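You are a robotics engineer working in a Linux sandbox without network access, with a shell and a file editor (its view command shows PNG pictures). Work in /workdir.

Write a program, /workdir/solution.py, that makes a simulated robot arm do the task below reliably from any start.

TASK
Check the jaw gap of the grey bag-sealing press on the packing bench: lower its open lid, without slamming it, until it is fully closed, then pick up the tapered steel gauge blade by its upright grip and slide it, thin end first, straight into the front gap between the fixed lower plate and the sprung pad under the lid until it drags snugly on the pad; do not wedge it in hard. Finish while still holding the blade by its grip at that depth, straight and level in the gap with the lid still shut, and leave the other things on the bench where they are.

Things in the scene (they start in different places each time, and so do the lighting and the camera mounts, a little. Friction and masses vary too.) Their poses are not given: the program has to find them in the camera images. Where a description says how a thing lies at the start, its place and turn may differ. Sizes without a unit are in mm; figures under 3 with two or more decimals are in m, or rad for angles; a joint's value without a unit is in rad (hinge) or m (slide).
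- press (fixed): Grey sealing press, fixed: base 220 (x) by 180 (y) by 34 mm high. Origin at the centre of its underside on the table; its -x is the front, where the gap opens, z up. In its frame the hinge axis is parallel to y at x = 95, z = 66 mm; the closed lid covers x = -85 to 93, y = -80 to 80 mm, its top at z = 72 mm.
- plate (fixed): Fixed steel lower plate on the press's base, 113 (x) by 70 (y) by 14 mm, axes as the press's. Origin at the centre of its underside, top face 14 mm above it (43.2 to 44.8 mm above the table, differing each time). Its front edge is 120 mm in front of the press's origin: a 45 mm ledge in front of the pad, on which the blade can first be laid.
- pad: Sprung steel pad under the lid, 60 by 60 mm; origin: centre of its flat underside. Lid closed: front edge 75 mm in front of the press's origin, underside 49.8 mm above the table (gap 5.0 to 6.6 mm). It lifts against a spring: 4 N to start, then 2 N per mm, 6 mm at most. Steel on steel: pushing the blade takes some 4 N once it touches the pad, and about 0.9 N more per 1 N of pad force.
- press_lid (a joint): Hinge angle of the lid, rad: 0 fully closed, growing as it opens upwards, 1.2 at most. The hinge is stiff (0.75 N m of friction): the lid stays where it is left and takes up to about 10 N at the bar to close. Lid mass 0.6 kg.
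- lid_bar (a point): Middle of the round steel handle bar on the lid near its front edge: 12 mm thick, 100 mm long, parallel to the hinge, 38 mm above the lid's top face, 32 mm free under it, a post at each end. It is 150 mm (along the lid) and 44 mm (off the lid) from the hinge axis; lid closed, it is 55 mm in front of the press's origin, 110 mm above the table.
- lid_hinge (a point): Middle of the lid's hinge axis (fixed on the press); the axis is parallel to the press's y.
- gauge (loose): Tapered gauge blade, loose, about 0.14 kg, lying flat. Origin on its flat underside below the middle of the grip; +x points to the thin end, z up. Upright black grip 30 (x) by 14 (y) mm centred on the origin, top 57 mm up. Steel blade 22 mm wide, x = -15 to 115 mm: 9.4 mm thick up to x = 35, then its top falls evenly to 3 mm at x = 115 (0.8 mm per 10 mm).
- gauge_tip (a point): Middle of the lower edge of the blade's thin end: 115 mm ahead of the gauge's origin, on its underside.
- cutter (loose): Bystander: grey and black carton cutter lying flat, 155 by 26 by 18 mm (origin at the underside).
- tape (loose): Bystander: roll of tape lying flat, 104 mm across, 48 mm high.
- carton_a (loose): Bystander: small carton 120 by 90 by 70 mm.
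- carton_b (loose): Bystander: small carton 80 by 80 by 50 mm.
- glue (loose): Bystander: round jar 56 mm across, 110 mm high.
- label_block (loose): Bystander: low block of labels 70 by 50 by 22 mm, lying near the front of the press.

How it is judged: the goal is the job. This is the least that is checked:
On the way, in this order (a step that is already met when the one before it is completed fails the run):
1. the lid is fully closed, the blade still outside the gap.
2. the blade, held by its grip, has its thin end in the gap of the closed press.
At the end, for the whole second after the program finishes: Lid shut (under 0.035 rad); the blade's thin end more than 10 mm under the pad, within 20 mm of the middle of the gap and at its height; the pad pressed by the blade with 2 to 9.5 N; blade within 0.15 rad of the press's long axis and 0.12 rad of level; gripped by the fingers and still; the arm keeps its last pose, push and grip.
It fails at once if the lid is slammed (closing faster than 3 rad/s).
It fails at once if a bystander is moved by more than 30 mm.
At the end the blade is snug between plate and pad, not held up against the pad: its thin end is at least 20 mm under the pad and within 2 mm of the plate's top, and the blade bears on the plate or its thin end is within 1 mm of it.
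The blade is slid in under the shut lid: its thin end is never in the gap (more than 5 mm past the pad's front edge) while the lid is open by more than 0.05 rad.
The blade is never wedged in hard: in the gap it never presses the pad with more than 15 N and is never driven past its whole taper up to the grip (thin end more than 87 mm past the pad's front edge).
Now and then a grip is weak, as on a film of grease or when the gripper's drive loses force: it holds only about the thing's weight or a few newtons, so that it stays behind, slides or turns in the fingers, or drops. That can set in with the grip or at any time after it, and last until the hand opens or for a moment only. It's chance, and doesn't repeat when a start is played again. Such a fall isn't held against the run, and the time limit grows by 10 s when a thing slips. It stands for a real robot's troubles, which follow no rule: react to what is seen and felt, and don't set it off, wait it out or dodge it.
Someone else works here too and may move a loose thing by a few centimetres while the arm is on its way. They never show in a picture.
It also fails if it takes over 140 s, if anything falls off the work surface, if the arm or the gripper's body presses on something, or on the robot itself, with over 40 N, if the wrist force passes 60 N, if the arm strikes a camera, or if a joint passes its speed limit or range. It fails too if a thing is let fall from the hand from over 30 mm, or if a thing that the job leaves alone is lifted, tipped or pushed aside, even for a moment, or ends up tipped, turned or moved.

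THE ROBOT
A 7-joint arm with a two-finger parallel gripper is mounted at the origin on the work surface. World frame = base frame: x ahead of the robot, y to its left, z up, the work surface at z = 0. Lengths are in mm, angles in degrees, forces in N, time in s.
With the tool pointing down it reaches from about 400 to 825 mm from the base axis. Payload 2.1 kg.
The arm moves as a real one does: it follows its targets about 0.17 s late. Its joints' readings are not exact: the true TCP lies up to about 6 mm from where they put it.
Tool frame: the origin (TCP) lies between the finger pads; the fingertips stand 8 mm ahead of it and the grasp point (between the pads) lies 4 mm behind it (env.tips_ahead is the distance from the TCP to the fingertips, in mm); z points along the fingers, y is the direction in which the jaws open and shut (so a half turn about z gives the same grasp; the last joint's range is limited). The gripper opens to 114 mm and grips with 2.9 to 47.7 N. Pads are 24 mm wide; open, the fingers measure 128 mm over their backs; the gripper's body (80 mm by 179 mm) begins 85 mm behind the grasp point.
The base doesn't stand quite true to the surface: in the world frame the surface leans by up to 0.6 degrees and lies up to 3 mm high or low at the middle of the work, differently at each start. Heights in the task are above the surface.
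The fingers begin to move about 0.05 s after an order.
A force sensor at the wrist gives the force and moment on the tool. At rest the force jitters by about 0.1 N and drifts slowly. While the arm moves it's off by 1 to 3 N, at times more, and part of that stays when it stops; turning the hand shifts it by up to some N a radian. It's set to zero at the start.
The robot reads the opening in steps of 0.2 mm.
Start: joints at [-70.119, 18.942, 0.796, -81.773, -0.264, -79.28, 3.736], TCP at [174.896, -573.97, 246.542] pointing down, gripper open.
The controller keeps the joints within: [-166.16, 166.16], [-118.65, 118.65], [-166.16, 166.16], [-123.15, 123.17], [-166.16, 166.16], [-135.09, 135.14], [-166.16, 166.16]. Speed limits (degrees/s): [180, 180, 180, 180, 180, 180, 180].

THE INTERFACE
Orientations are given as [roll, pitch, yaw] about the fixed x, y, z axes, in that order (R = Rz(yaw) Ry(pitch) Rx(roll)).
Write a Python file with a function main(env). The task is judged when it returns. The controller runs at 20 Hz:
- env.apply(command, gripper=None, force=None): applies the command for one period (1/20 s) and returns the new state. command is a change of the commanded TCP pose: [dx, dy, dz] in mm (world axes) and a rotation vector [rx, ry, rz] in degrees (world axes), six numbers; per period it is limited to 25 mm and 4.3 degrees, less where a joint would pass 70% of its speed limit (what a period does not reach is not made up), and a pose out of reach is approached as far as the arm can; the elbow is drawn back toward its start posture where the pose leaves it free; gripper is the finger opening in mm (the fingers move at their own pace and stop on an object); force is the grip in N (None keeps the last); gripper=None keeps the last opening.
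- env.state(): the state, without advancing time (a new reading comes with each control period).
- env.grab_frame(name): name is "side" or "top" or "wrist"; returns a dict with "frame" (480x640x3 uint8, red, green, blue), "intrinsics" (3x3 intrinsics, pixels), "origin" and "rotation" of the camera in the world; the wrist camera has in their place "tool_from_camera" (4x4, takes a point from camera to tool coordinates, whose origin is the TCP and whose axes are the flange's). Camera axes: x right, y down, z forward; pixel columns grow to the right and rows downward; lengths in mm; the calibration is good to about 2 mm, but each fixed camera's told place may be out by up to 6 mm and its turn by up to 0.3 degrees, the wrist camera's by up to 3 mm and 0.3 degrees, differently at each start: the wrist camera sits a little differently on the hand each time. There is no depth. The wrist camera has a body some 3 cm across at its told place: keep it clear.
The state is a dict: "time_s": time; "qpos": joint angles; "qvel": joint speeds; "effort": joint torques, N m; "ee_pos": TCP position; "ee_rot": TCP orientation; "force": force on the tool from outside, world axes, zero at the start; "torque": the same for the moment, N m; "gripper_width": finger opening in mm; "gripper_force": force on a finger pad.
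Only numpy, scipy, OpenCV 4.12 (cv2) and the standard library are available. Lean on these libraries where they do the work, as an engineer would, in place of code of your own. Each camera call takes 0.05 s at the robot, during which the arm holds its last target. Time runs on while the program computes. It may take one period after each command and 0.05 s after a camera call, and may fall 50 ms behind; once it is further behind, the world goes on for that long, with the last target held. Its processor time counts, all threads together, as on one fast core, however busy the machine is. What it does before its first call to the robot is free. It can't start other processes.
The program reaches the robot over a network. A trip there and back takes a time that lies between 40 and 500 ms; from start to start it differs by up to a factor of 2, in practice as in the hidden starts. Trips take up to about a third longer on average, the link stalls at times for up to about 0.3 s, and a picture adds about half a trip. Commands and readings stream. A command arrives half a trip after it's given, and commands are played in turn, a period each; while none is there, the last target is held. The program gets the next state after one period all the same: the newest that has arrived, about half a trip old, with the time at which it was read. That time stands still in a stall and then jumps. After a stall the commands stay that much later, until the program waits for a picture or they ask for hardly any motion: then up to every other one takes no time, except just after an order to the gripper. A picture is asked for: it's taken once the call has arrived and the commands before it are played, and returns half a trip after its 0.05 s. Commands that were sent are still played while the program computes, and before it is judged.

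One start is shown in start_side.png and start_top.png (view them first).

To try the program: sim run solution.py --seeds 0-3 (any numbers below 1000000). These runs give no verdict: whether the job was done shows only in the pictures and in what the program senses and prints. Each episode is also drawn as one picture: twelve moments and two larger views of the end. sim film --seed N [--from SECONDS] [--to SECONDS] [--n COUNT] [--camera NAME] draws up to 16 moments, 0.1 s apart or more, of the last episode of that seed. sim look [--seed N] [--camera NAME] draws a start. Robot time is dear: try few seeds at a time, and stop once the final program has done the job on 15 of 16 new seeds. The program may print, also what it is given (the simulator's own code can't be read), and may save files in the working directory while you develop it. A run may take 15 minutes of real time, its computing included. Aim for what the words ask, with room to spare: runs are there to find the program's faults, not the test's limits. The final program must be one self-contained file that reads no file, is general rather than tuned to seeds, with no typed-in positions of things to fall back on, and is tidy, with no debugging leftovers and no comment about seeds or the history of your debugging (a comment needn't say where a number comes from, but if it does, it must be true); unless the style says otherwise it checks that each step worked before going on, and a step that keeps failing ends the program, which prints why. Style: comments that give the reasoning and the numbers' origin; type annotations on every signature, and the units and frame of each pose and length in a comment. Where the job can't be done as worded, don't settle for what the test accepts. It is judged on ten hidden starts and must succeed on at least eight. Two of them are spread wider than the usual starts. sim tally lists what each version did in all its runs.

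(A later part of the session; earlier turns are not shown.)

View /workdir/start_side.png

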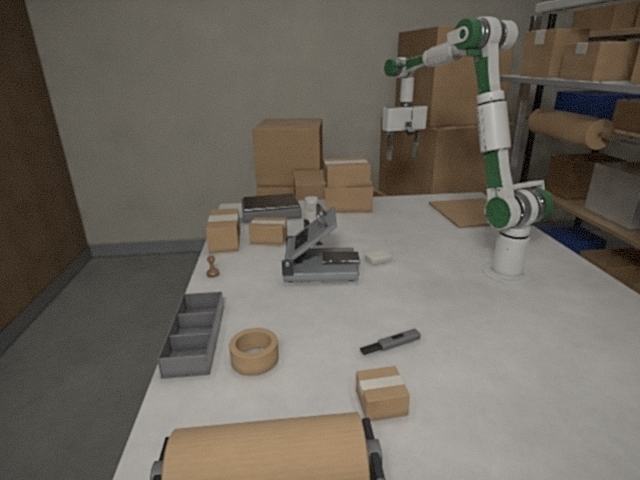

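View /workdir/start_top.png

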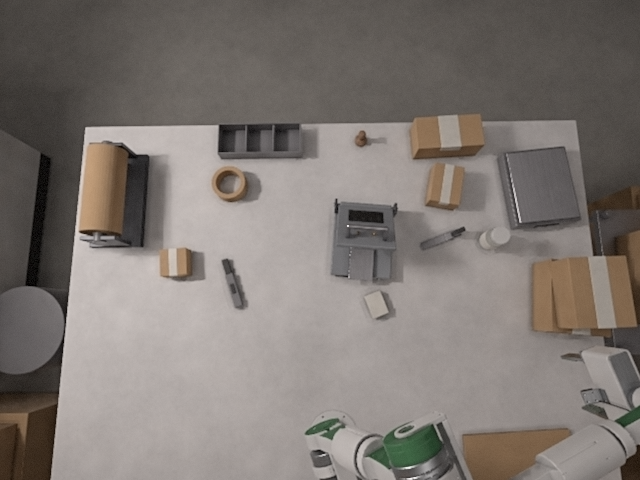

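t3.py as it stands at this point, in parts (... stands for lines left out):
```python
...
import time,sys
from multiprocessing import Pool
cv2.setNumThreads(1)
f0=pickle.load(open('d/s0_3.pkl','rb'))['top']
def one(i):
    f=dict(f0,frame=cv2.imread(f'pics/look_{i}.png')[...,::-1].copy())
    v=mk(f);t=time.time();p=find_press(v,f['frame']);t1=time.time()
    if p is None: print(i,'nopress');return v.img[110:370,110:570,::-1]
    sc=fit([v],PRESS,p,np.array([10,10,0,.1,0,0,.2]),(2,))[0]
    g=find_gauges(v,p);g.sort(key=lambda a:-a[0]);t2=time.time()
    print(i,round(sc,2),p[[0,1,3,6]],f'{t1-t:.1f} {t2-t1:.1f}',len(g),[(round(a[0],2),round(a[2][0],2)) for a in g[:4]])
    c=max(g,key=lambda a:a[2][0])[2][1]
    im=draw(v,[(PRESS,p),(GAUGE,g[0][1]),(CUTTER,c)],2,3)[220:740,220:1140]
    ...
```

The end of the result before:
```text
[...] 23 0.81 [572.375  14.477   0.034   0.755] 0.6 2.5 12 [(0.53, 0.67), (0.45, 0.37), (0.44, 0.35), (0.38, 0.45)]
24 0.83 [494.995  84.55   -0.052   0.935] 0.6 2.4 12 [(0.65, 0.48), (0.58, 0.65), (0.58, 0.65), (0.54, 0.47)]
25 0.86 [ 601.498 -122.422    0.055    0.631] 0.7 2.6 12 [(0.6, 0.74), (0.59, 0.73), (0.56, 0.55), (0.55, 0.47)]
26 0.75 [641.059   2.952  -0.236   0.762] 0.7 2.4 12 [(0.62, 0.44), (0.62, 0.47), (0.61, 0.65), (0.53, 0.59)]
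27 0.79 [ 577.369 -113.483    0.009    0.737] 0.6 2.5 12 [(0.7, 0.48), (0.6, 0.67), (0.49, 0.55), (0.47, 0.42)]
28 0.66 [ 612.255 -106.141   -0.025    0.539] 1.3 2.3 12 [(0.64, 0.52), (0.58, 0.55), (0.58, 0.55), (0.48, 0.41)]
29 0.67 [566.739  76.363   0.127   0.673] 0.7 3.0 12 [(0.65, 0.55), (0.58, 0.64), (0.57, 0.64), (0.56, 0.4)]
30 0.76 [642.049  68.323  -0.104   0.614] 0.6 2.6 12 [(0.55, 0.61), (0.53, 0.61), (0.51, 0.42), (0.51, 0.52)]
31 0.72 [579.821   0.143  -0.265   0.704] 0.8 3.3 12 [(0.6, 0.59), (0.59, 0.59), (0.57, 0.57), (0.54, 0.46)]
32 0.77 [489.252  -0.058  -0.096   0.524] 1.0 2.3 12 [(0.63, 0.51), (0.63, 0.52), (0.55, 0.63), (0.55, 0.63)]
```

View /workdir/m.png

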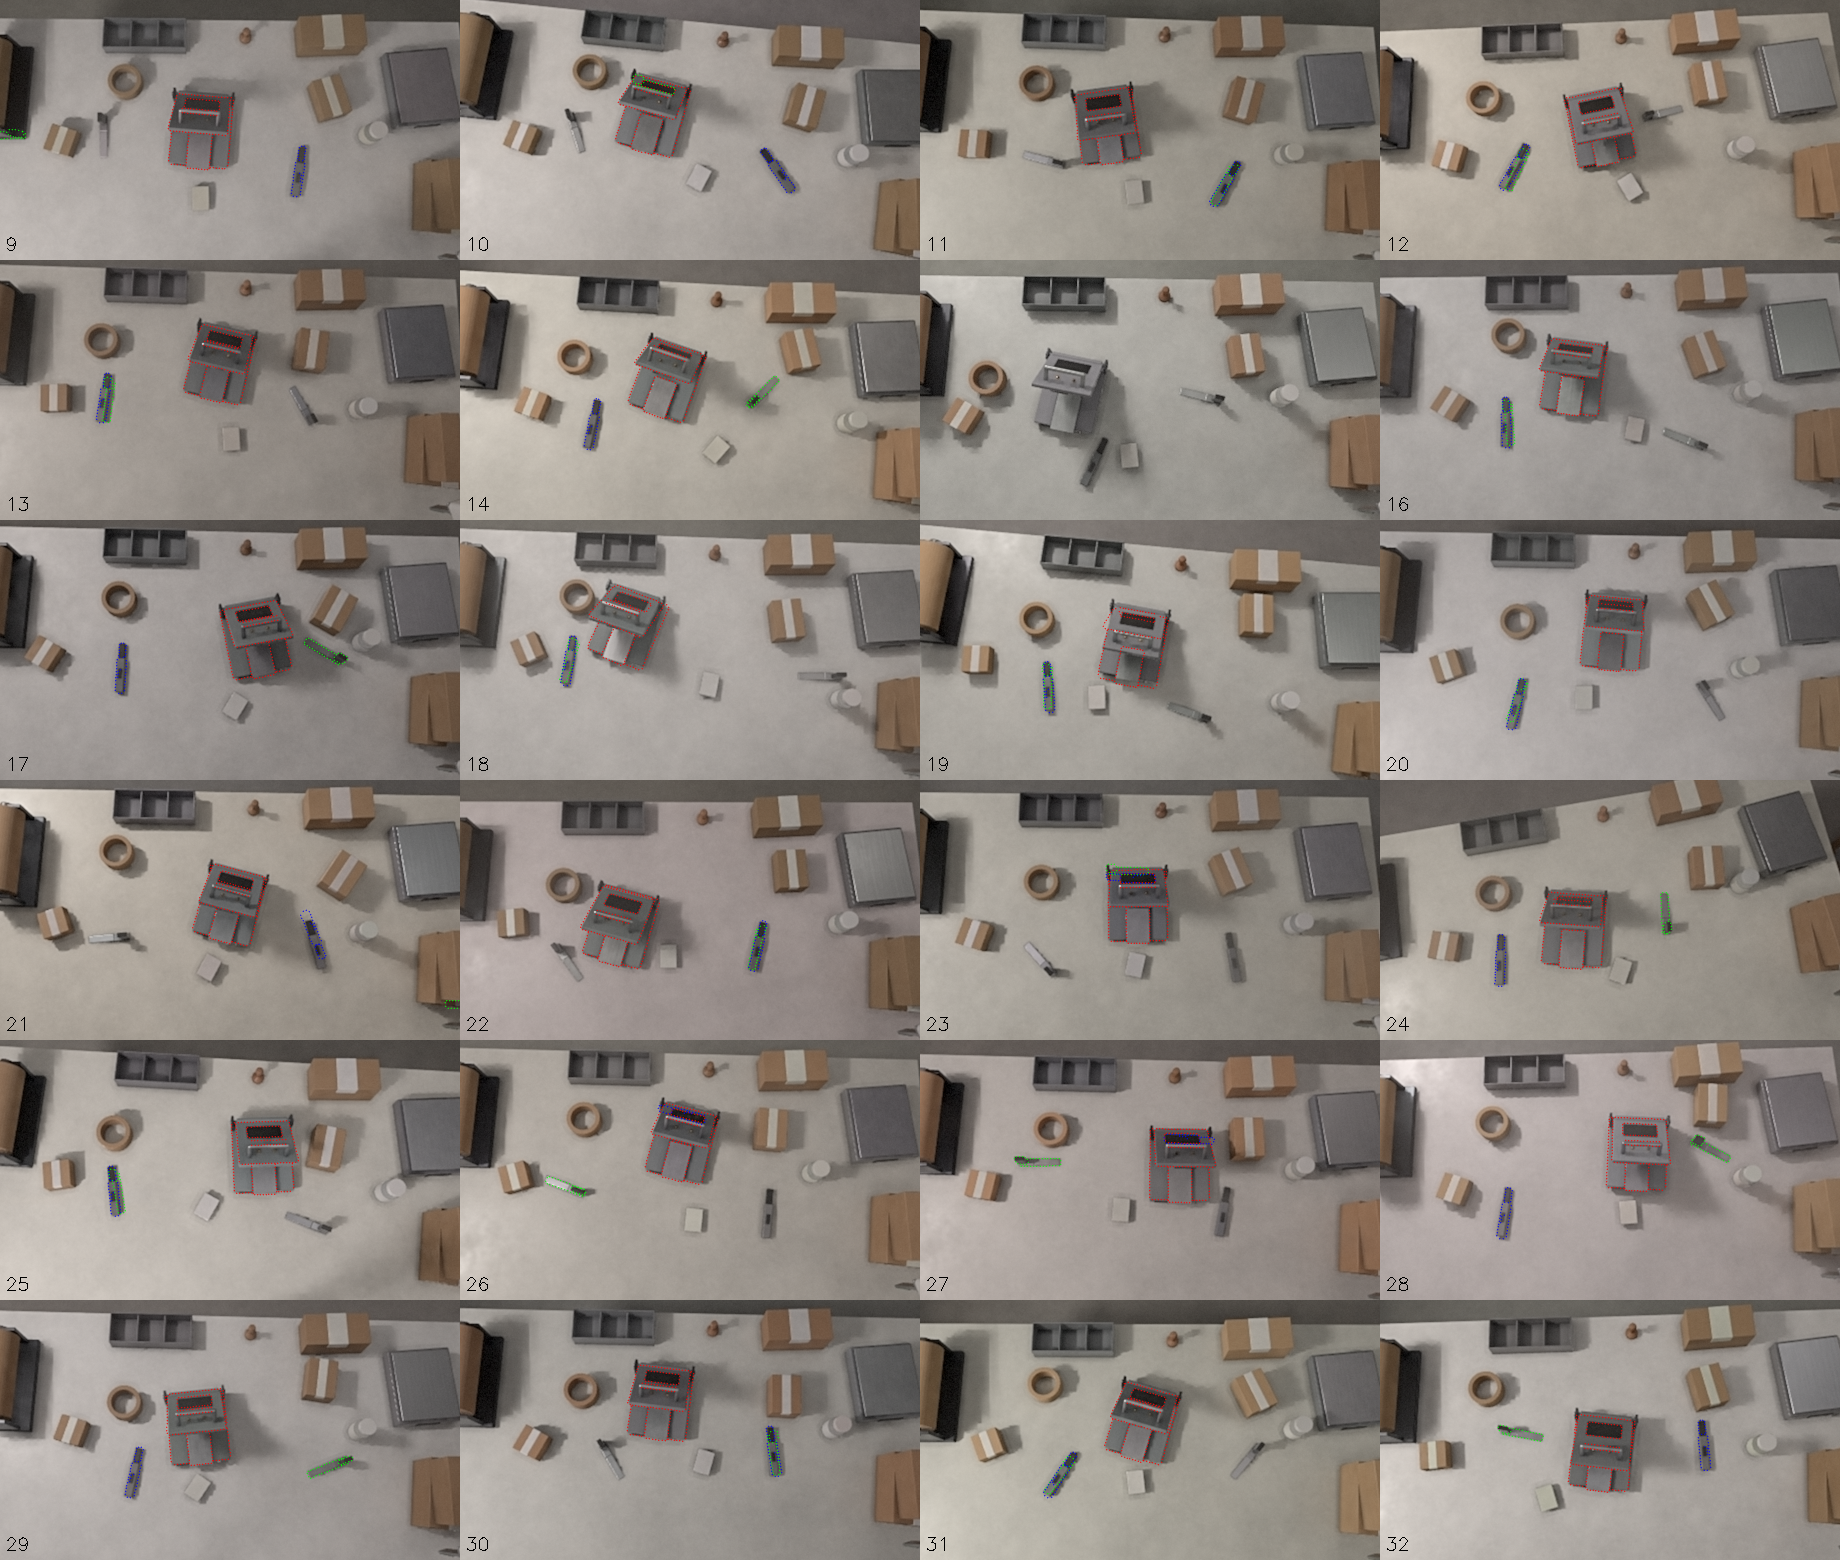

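```bash
cd /workdir; python3 - <<'E'
s=open('vis.py').read()
s=s.replace('''    shade: Array  # log brightness, so that an edge's strength does not depend on the lighting
''','''    shade: Array  # log brightness, so that an edge's strength does not depend on the lighting
    brown: Array  # 1 where it shows cardboard, else 0
''')
s=s.replace('''        shade = cv2.resize(self.shade, None, fx=factor, fy=factor, interpolation=cv2.INTER_AREA)
        return View(shade, intrinsics, self.camera, self.hand)''','''        shade, brown = (cv2.resize(layer, None, fx=factor, fy=factor, interpolation=cv2.INTER_AREA)
                        for layer in (self.shade, self.brown))
        return View(shade, brown, intrinsics, self.camera, self.hand)''')
s=s.replace('''    def sample(self, pixels: Array) -> Array:
        """Log brightness at a 2-D array of pixels."""
        return cv2.remap(self.shade, pixels.astype(np.float32), None, cv2.INTER_LINEAR,
                         borderMode=cv2.BORDER_REPLICATE)

''','')
a=s.index('def shade_of');b=s.index('def face_planes')
s=s[:a]+'''def layers(frame: Array) -> tuple[Array, Array]:
    """Log brightness and cardboard mask of an RGB picture. The offsets keep noise in black parts small."""
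    colour = cv2.GaussianBlur(frame.astype(np.float32), (0, 0), 0.6)
    warmth = np.log((colour[..., 0] + 20) / (colour[..., 2] + 20))
    return np.log(colour.mean(2) + 20), (warmth > np.median(warmth[::4, ::4]) + 0.2).astype(np.float32)


def sample(layer: Array, pixels: Array) -> Array:
    """A picture layer's values at a 2-D array of pixels."""
    return cv2.remap(layer, pixels.astype(np.float32), None, cv2.INTER_LINEAR, borderMode=cv2.BORDER_REPLICATE)


'''+s[b:]
s=s.replace("view.sample(rays","sample(view.shade, rays")
a=s.index('def find_press');b=s.index('        x, y, _ = top')
s=s[:a]+'''def find_press(top: View) -> Array | None:
    """State of the press from the top camera: a large grey patch whose edges fit the model."""
    bench, maps = bench_mask(top, 50.0), edge_maps(top)
    # Shadows are as dark as the press, but have no sharp edges inside them.
    edges = (maps.max(0) > 0.3) & bench & (cv2.dilate(top.brown, np.ones((7, 7))) == 0)
    for pixel in peaks(cv2.blur(edges.astype(np.float32), (65, 65)), 15, 5):  # about the press's width
'''+s[b:]
a=s.index('def black_spots');b=s.index('def match_at')
s=s[:a]+'''def black_spots(view: View, press: Array) -> list[Array]:
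    """Pixels of the darkest small spots on the bench, off the press, in a view of about 3 mm a pixel."""
    soft = cv2.GaussianBlur(view.shade, (0, 0), 1.0)
    depth = cv2.morphologyEx(soft, cv2.MORPH_BLACKHAT, np.ones((21, 21), np.uint8)) * bench_mask(view, 30.0)
    depth[cv2.blur(view.brown, (9, 9)) > 0.4] = 0
    posts = carry(pose(press[:3], press[3]), block((75, 118), (-105, 105), (0, 85)))  # the hinge's, black too
    for corners in (*PRESS.placed(press), posts):
        cv2.fillConvexPoly(depth, cv2.convexHull(view.project(corners)[0].astype(np.int32)), 0)
    return peaks(depth - 0.3, 8, 25)


def stands_free(view: View, pixel: Array) -> float:
    """Share of a ring round a pixel (about 45 mm out) that looks like bare bench, if perhaps in shadow."""
    turns = np.linspace(0, 2 * np.pi, 48, endpoint=False)
    ring = (pixel + 15 * np.column_stack([np.cos(turns), np.sin(turns)]))[None]
    bench = np.percentile(view.shade[::4, ::4], 70)
    return float(((sample(view.shade, ring) > bench - 0.35) & (sample(view.brown, ring) < 0.5)).mean())


'''+s[b:]
a=s.index('def find_gauges')
s=s[:a]+'''def find_gauges(view: View, press: Array) -> list[Array]:
    """States of what may be the gauge, likeliest first: a black spot with a blade's outline at it."""
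    maps = edge_maps(view)
    spots = sorted(((stands_free(view, pixel), pixel) for pixel in black_spots(view, press)),
                   key=lambda spot: -spot[0])[:7]
    found = []
    for free, pixel in spots:
        if free > 0.3:
            score, state = match_at(view, maps, GAUGE, pixel)
            # The cutter looks much the same, but its own outline then fits better than the gauge's.
            lead = score - match_at(view, maps, CUTTER, pixel)[0]
            found.append((score + 1.5 * min(lead, 0.08) + 0.3 * min(free, 0.7), state, score, lead, free))
    return sorted(found, key=lambda entry: -entry[0])
'''
open('vis.py','w').write(s)
s=open('dbg.py').read()
s=s.replace('shade_of(','*layers(');open('dbg.py','w').write(s)
E
cat > t3.py <<'E'
from dbg import *
import time,sys
from multiprocessing import Pool
cv2.setNumThreads(1)
f0=pickle.load(open('d/s0_3.pkl','rb'))['top']
def one(i):
    f=dict(f0,frame=cv2.imread(f'pics/look_{i}.png')[...,::-1].copy())
    v=mk(f);t=time.time();p=find_press(v);t1=time.time()
    if p is None: print(i,'nopress');return v.img[110:370,110:570,::-1]
    sc=fit([v],PRESS,p,np.array([10,10,0,.1,0,0,.2]),(2,))[0]
    g=find_gauges(v,p);t2=time.time()
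    print(i,round(sc,2),p[[0,1,3,6]],f'{t1-t:.1f} {t2-t1:.1f}',len(g),[tuple(round(x,2) for x in (a[0],*a[2:])) for a in g[:3]],flush=True)
    im=draw(v,[(PRESS,p),(GAUGE,g[0][1])],2,3)[220:740,220:1140]
    im=cv2.resize(im,None,fx=.5,fy=.5,interpolation=cv2.INTER_AREA);cv2.putText(im,str(i),(5,250),0,.6,(0,0,0));return im
for n,a in enumerate((9,33,57)):
    ims=Pool(4).map(one,range(a,a+24))
    cv2.imwrite(f'm{n}.png',np.vstack([np.hstack(ims[i:i+4]) for i in range(0,24,4)]))
E
export OMP_NUM_THREADS=1 OPENBLAS_NUM_THREADS=1; python3 t3.py | sort -n
```

View /workdir/m0.png

View /workdir/m1.png

View /workdir/m2.png

```text
9 0.84 [553.371  64.591  -0.066   0.754] 1.5 1.8 7 [(0.84, 0.51, 0.12, 1.0), (0.83, 0.5, 0.12, 0.98), (0.82, 0.49, 0.15, 1.0)]
10 0.73 [599.511  91.695  -0.249   0.892] 0.9 2.1 7 [(0.96, 0.63, 0.18, 0.98), (0.95, 0.62, 0.17, 1.0), (0.74, 0.41, 0.16, 1.0)]
11 0.77 [568.566 107.965   0.166   0.55 ] 1.4 2.1 7 [(0.87, 0.54, 0.11, 1.0), (0.87, 0.54, 0.12, 1.0), (0.8, 0.62, -0.02, 0.9)]
12 0.64 [566.214   8.199   0.236   0.537] 1.0 2.1 7 [(0.87, 0.64, 0.02, 0.88), (0.85, 0.52, 0.11, 0.9), (0.85, 0.52, 0.11, 0.9)]
13 0.75 [638.19    9.123  -0.22    0.659] 1.7 2.3 7 [(0.86, 0.53, 0.18, 0.96), (0.85, 0.52, 0.18, 1.0), (0.83, 0.62, 0.0, 0.96)]
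14 0.69 [589.033  47.493  -0.32    0.858] 0.9 1.9 7 [(0.95, 0.62, 0.15, 0.98), (0.89, 0.56, 0.11, 0.79), (0.88, 0.55, 0.11, 0.77)]
15 0.69 [541.294 216.792  -0.196   0.829] 1.3 2.0 7 [(0.81, 0.55, 0.03, 0.83), (0.8, 0.47, 0.13, 1.0), (0.8, 0.47, 0.13, 1.0)]
16 0.77 [596.071  88.827  -0.115   0.805] 0.9 1.8 7 [(0.79, 0.54, 0.03, 1.0), (0.76, 0.5, 0.04, 0.94), (0.72, 0.58, -0.05, 0.92)]
17 0.84 [ 592.048 -101.318    0.213    0.714] 0.9 2.0 7 [(0.97, 0.64, 0.11, 0.9), (0.96, 0.63, 0.09, 0.88), (0.84, 0.56, 0.05, 0.88)]
18 0.52 [656.696 166.852  -0.282   0.5  ] 0.9 1.8 7 [(0.86, 0.53, 0.08, 0.96), (0.84, 0.51, 0.08, 1.0), (0.82, 0.5, 0.07, 0.98)]
19 0.73 [581.28   24.171  -0.163   0.53 ] 0.8 2.0 7 [(0.87, 0.54, 0.09, 1.0), (0.86, 0.57, 0.06, 0.96), (0.71, 0.4, 0.06, 0.94)]
20 0.8 [612.955 -30.732  -0.089   0.752] 0.9 1.8 7 [(0.86, 0.53, 0.1, 0.98), (0.86, 0.53, 0.13, 1.0), (0.8, 0.52, 0.05, 0.96)]
21 0.64 [574.691 -23.313  -0.245   0.669] 1.0 1.9 7 [(0.78, 0.47, 0.07, 1.0), (0.78, 0.47, 0.06, 0.98), (0.56, 0.51, -0.1, 0.88)]
22 0.64 [506.094 184.199  -0.247   0.567] 1.1 1.8 7 [(0.77, 0.56, 0.0, 0.9), (0.77, 0.44, 0.11, 1.0), (0.76, 0.43, 0.1, 0.94)]
23 0.8 [572.363  14.387   0.031   0.756] 1.1 2.7 7 [(0.79, 0.46, 0.09, 1.0), (0.78, 0.45, 0.08, 1.0), (0.78, 0.45, 0.09, 0.98)]
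24 0.83 [495.     84.573  -0.051   0.935] 0.8 1.7 7 [(0.98, 0.65, 0.17, 1.0), (0.98, 0.65, 0.17, 0.98), (0.72, 0.39, 0.15, 1.0)]
25 0.86 [ 601.48  -122.437    0.055    0.631] 0.7 1.6 7 [(0.88, 0.55, 0.08, 1.0), (0.88, 0.55, 0.08, 0.98), (0.75, 0.52, 0.02, 0.81)]
26 0.75 [641.043   2.96   -0.236   0.762] 0.8 1.9 7 [(0.95, 0.62, 0.18, 1.0), (0.95, 0.62, 0.15, 0.96), (0.76, 0.49, 0.04, 0.85)]
27 0.79 [ 577.306 -113.484    0.01     0.738] 0.9 1.6 7 [(1.03, 0.7, 0.21, 0.98), (0.99, 0.66, 0.17, 1.0), (0.76, 0.47, 0.05, 0.88)]
28 0.64 [ 613.433 -106.384   -0.031    0.508] 0.8 2.0 7 [(0.97, 0.64, 0.13, 1.0), (0.84, 0.58, 0.03, 0.98), (0.84, 0.58, 0.03, 0.92)]
29 0.72 [560.771  75.533   0.127   0.715] 0.7 1.8 7 [(0.98, 0.65, 0.1, 0.96), (0.85, 0.53, 0.07, 0.92), (0.71, 0.52, -0.01, 0.96)]
30 0.76 [642.006  68.338  -0.104   0.615] 0.7 2.3 7 [(0.85, 0.52, 0.1, 0.9), (0.84, 0.51, 0.09, 0.98), (0.71, 0.45, 0.03, 0.85)]
31 0.74 [579.83    0.091  -0.266   0.704] 0.7 1.7 7 [(0.87, 0.54, 0.09, 0.98), (0.83, 0.6, 0.01, 0.96), (0.79, 0.59, -0.01, 0.88)]
32 0.77 [489.132  -0.221  -0.092   0.526] 0.9 2.0 7 [(0.96, 0.63, 0.12, 0.96), (0.96, 0.63, 0.11, 0.98), (0.77, 0.44, 0.14, 0.94)]
33 0.82 [538.073 114.751   0.068   0.702] 1.9 2.7 7 [(0.81, 0.54, 0.04, 0.94), (0.79, 0.49, 0.06, 1.0), (0.79, 0.49, 0.06, 0.98)]
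34 0.64 [617.506  27.691   0.114   0.85 ] 1.3 2.1 7 [(0.89, 0.56, 0.1, 0.85), (0.86, 0.53, 0.15, 1.0), (0.82, 0.64, -0.02, 0.88)]
35 0.87 [566.359  41.502  -0.071   0.809] 1.5 2.0 7 [(0.94, 0.61, 0.15, 1.0), (0.94, 0.61, 0.14, 1.0), (0.8, 0.47, 0.14, 0.96)]
36 0.83 [538.701 -29.891  -0.141   0.645] 0.9 2.0 7 [(0.82, 0.49, 0.11, 0.96), (0.81, 0.48, 0.09, 0.98), (0.75, 0.42, 0.1, 0.96)]
37 0.73 [474.129 151.273   0.156   0.716] 1.4 2.1 7 [(0.88, 0.55, 0.17, 1.0), (0.85, 0.62, 0.01, 0.96), (0.84, 0.62, 0.01, 0.9)]
38 0.68 [574.462 -78.998   0.28    0.817] 1.1 2.0 7 [(0.97, 0.64, 0.12, 0.92), (0.68, 0.49, -0.01, 0.92), (0.68, 0.49, -0.01, 0.96)]
39 0.7 [600.046  74.495  -0.062   0.554] 1.6 2.1 7 [(1.05, 0.72, 0.09, 1.0), (0.73, 0.49, 0.02, 0.96), (0.72, 0.59, -0.06, 0.9)]
40 0.85 [530.09   80.327   0.158   0.6  ] 1.4 2.0 7 [(0.9, 0.6, 0.06, 1.0), (0.88, 0.59, 0.05, 1.0), (0.85, 0.58, 0.04, 0.81)]
41 0.74 [ 540.253 -106.827    0.09     0.672] 2.4 2.2 7 [(0.95, 0.62, 0.13, 1.0), (0.73, 0.45, 0.05, 0.94), (0.54, 0.53, -0.13, 0.81)]
42 0.78 [559.904  91.042  -0.087   0.85 ] 0.9 2.2 7 [(0.88, 0.55, 0.08, 0.88), (0.84, 0.53, 0.06, 0.92), (0.77, 0.44, 0.19, 1.0)]
43 0.85 [517.71   31.031  -0.258   0.737] 1.7 2.6 7 [(1.0, 0.67, 0.17, 1.0), (0.99, 0.66, 0.17, 1.0), (0.87, 0.57, 0.06, 0.85)]
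44 0.76 [572.682 164.284   0.209   0.613] 0.9 2.2 7 [(0.83, 0.52, 0.07, 0.92), (0.76, 0.5, 0.04, 0.96), (0.7, 0.38, 0.07, 1.0)]
45 0.77 [524.738  91.285   0.268   0.57 ] 1.7 2.1 7 [(0.9, 0.57, 0.13, 1.0), (0.9, 0.57, 0.11, 0.98), (0.72, 0.46, 0.04, 0.9)]
46 0.77 [598.099 -83.952   0.21    0.652] 0.9 2.2 7 [(0.93, 0.6, 0.19, 0.98), (0.91, 0.58, 0.18, 1.0), (0.85, 0.62, 0.01, 0.94)]
47 0.76 [558.322 -43.177   0.336   0.764] 1.0 2.2 7 [(0.92, 0.59, 0.19, 0.98), (0.77, 0.53, 0.02, 0.85), (0.64, 0.41, 0.01, 0.94)]
48 0.8 [602.916  98.73    0.155   0.745] 1.2 2.1 7 [(0.89, 0.56, 0.09, 0.9), (0.72, 0.46, 0.03, 0.88), (0.69, 0.42, 0.03, 0.77)]
49 0.74 [648.75   49.623   0.128   0.68 ] 0.9 2.0 7 [(0.93, 0.6, 0.14, 0.98), (0.93, 0.6, 0.14, 1.0), (0.84, 0.64, -0.01, 0.88)]
50 0.91 [591.57   25.435  -0.189   0.756] 0.8 2.3 7 [(0.86, 0.53, 0.14, 0.98), (0.84, 0.51, 0.1, 0.98), (0.79, 0.46, 0.14, 1.0)]
51 0.87 [514.882  -6.84    0.112   0.795] 0.9 2.0 7 [(0.84, 0.51, 0.16, 0.98), (0.84, 0.63, 0.0, 0.96), (0.84, 0.51, 0.15, 1.0)]
52 0.76 [592.698 -64.155   0.033   0.703] 1.0 2.2 7 [(0.72, 0.49, 0.01, 0.9), (0.68, 0.52, -0.04, 0.94), (0.67, 0.34, 0.09, 1.0)]
53 0.79 [639.106  57.315   0.31    0.667] 1.1 2.1 7 [(0.84, 0.51, 0.09, 0.94), (0.83, 0.5, 0.08, 0.96), (0.68, 0.41, 0.04, 1.0)]
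54 0.75 [522.866  60.832  -0.166   0.756] 0.9 2.1 7 [(1.04, 0.71, 0.2, 0.96), (1.03, 0.7, 0.2, 0.98), (1.03, 0.7, 0.24, 0.98)]
55 0.83 [512.595  55.193  -0.271   0.606] 0.9 2.0 7 [(0.9, 0.57, 0.16, 1.0), (0.9, 0.57, 0.16, 0.98), (0.77, 0.63, -0.04, 0.92)]
56 0.69 [602.44    1.044   0.3     0.822] 0.9 2.0 7 [(0.9, 0.57, 0.18, 0.96), (0.8, 0.47, 0.11, 1.0), (0.8, 0.47, 0.1, 0.96)]
57 0.65 [596.789  21.563   0.081   0.894] 1.0 2.4 7 [(0.84, 0.51, 0.17, 1.0), (0.8, 0.55, 0.02, 0.92), (0.77, 0.44, 0.09, 1.0)]
58 0.73 [657.864  52.399  -0.152   0.485] 0.7 2.0 7 [(0.94, 0.61, 0.15, 0.98), (0.94, 0.61, 0.15, 0.98), (0.78, 0.51, 0.04, 0.85)]
59 0.71 [580.31  -31.446   0.189   0.719] 1.1 2.5 7 [(0.89, 0.56, 0.11, 1.0), (0.77, 0.45, 0.07, 1.0), (0.61, 0.54, -0.1, 0.88)]
60 0.74 [569.124  88.553  -0.109   0.584] 0.9 2.0 7 [(0.92, 0.59, 0.14, 1.0), (0.81, 0.54, 0.04, 0.79), (0.77, 0.61, -0.03, 0.9)]
61 0.76 [486.518 -17.331  -0.321   0.771] 1.0 2.3 7 [(0.89, 0.58, 0.07, 1.0), (0.79, 0.57, 0.01, 0.96), (0.77, 0.66, -0.06, 0.94)]
62 0.74 [614.853   6.441   0.053   0.653] 0.8 1.9 7 [(0.89, 0.56, 0.08, 1.0), (0.83, 0.53, 0.06, 0.88), (0.8, 0.56, 0.02, 0.94)]
63 0.78 [592.749  10.069   0.298   0.627] 1.1 2.7 7 [(0.9, 0.57, 0.21, 0.96), (0.89, 0.56, 0.2, 1.0), (0.73, 0.5, 0.02, 0.96)]
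64 0.76 [542.857  67.344   0.148   0.61 ] 1.1 1.9 7 [(0.87, 0.54, 0.13, 0.92), (0.78, 0.45, 0.17, 0.96), (0.76, 0.43, 0.08, 1.0)]
65 0.76 [523.175  29.37   -0.097   0.811] 0.8 2.0 7 [(0.95, 0.62, 0.17, 0.98), (0.93, 0.6, 0.16, 0.96), (0.72, 0.39, 0.11, 1.0)]
66 0.78 [530.825 168.938   0.03    0.641] 0.9 2.0 7 [(0.83, 0.5, 0.1, 1.0), (0.8, 0.47, 0.08, 0.98), (0.75, 0.52, 0.02, 0.98)]
67 0.78 [609.059 -41.215  -0.091   0.598] 0.9 2.1 7 [(0.79, 0.46, 0.09, 0.92), (0.75, 0.51, 0.02, 0.98), (0.72, 0.55, -0.02, 0.92)]
68 0.81 [525.758 -53.214  -0.168   0.562] 0.8 2.0 7 [(0.81, 0.48, 0.09, 1.0), (0.71, 0.59, -0.07, 0.94), (0.7, 0.37, 0.15, 0.98)]
69 0.81 [565.8   -42.855   0.095   0.696] 0.9 2.0 7 [(0.9, 0.57, 0.13, 1.0), (0.81, 0.54, 0.04, 0.94), (0.64, 0.35, 0.06, 0.81)]
70 0.83 [513.34  -30.168  -0.065   0.563] 1.2 2.1 7 [(0.93, 0.6, 0.18, 1.0), (0.83, 0.59, 0.01, 0.96), (0.79, 0.46, 0.09, 1.0)]
71 0.86 [516.706  37.151  -0.004   0.771] 1.0 2.4 7 [(0.85, 0.52, 0.1, 0.98), (0.84, 0.51, 0.1, 1.0), (0.83, 0.51, 0.07, 0.96)]
72 0.73 [625.434  98.294   0.153   0.472] 0.9 2.1 7 [(0.88, 0.55, 0.09, 1.0), (0.8, 0.51, 0.05, 0.94), (0.73, 0.58, -0.04, 1.0)]
73 0.71 [528.534  -4.434   0.292   0.774] 0.9 2.2 7 [(0.88, 0.55, 0.18, 1.0), (0.87, 0.54, 0.19, 1.0), (0.75, 0.43, 0.07, 1.0)]
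74 0.77 [586.723  55.688   0.108   0.722] 1.0 1.9 7 [(0.8, 0.5, 0.06, 1.0), (0.76, 0.48, 0.04, 0.94), (0.68, 0.35, 0.08, 0.94)]
75 0.75 [519.014  -3.24   -0.276   0.654] 1.0 2.4 7 [(0.87, 0.6, 0.04, 0.96), (0.85, 0.6, 0.03, 0.98), (0.84, 0.54, 0.06, 0.96)]
76 0.81 [599.353 -97.585   0.305   0.825] 1.1 1.9 7 [(0.8, 0.47, 0.12, 0.98), (0.6, 0.51, -0.08, 0.9), (0.57, 0.5, -0.09, 0.9)]
77 0.77 [522.134 -57.747   0.127   0.872] 0.9 2.2 7 [(0.85, 0.55, 0.06, 0.94), (0.84, 0.53, 0.07, 1.0), (0.82, 0.51, 0.06, 0.98)]
78 0.67 [499.98  -89.895   0.166   0.783] 0.8 2.2 7 [(0.97, 0.64, 0.16, 0.98), (0.83, 0.65, -0.03, 0.94), (0.79, 0.65, -0.04, 0.9)]
79 0.81 [625.042 159.239   0.145   0.619] 1.1 2.1 7 [(0.88, 0.56, 0.07, 1.0), (0.87, 0.56, 0.07, 1.0), (0.82, 0.59, 0.01, 0.88)]
80 0.82 [618.699 -90.435  -0.127   0.676] 0.9 2.1 7 [(0.79, 0.46, 0.08, 1.0), (0.75, 0.6, -0.04, 0.88), (0.75, 0.51, 0.02, 0.85)]
```

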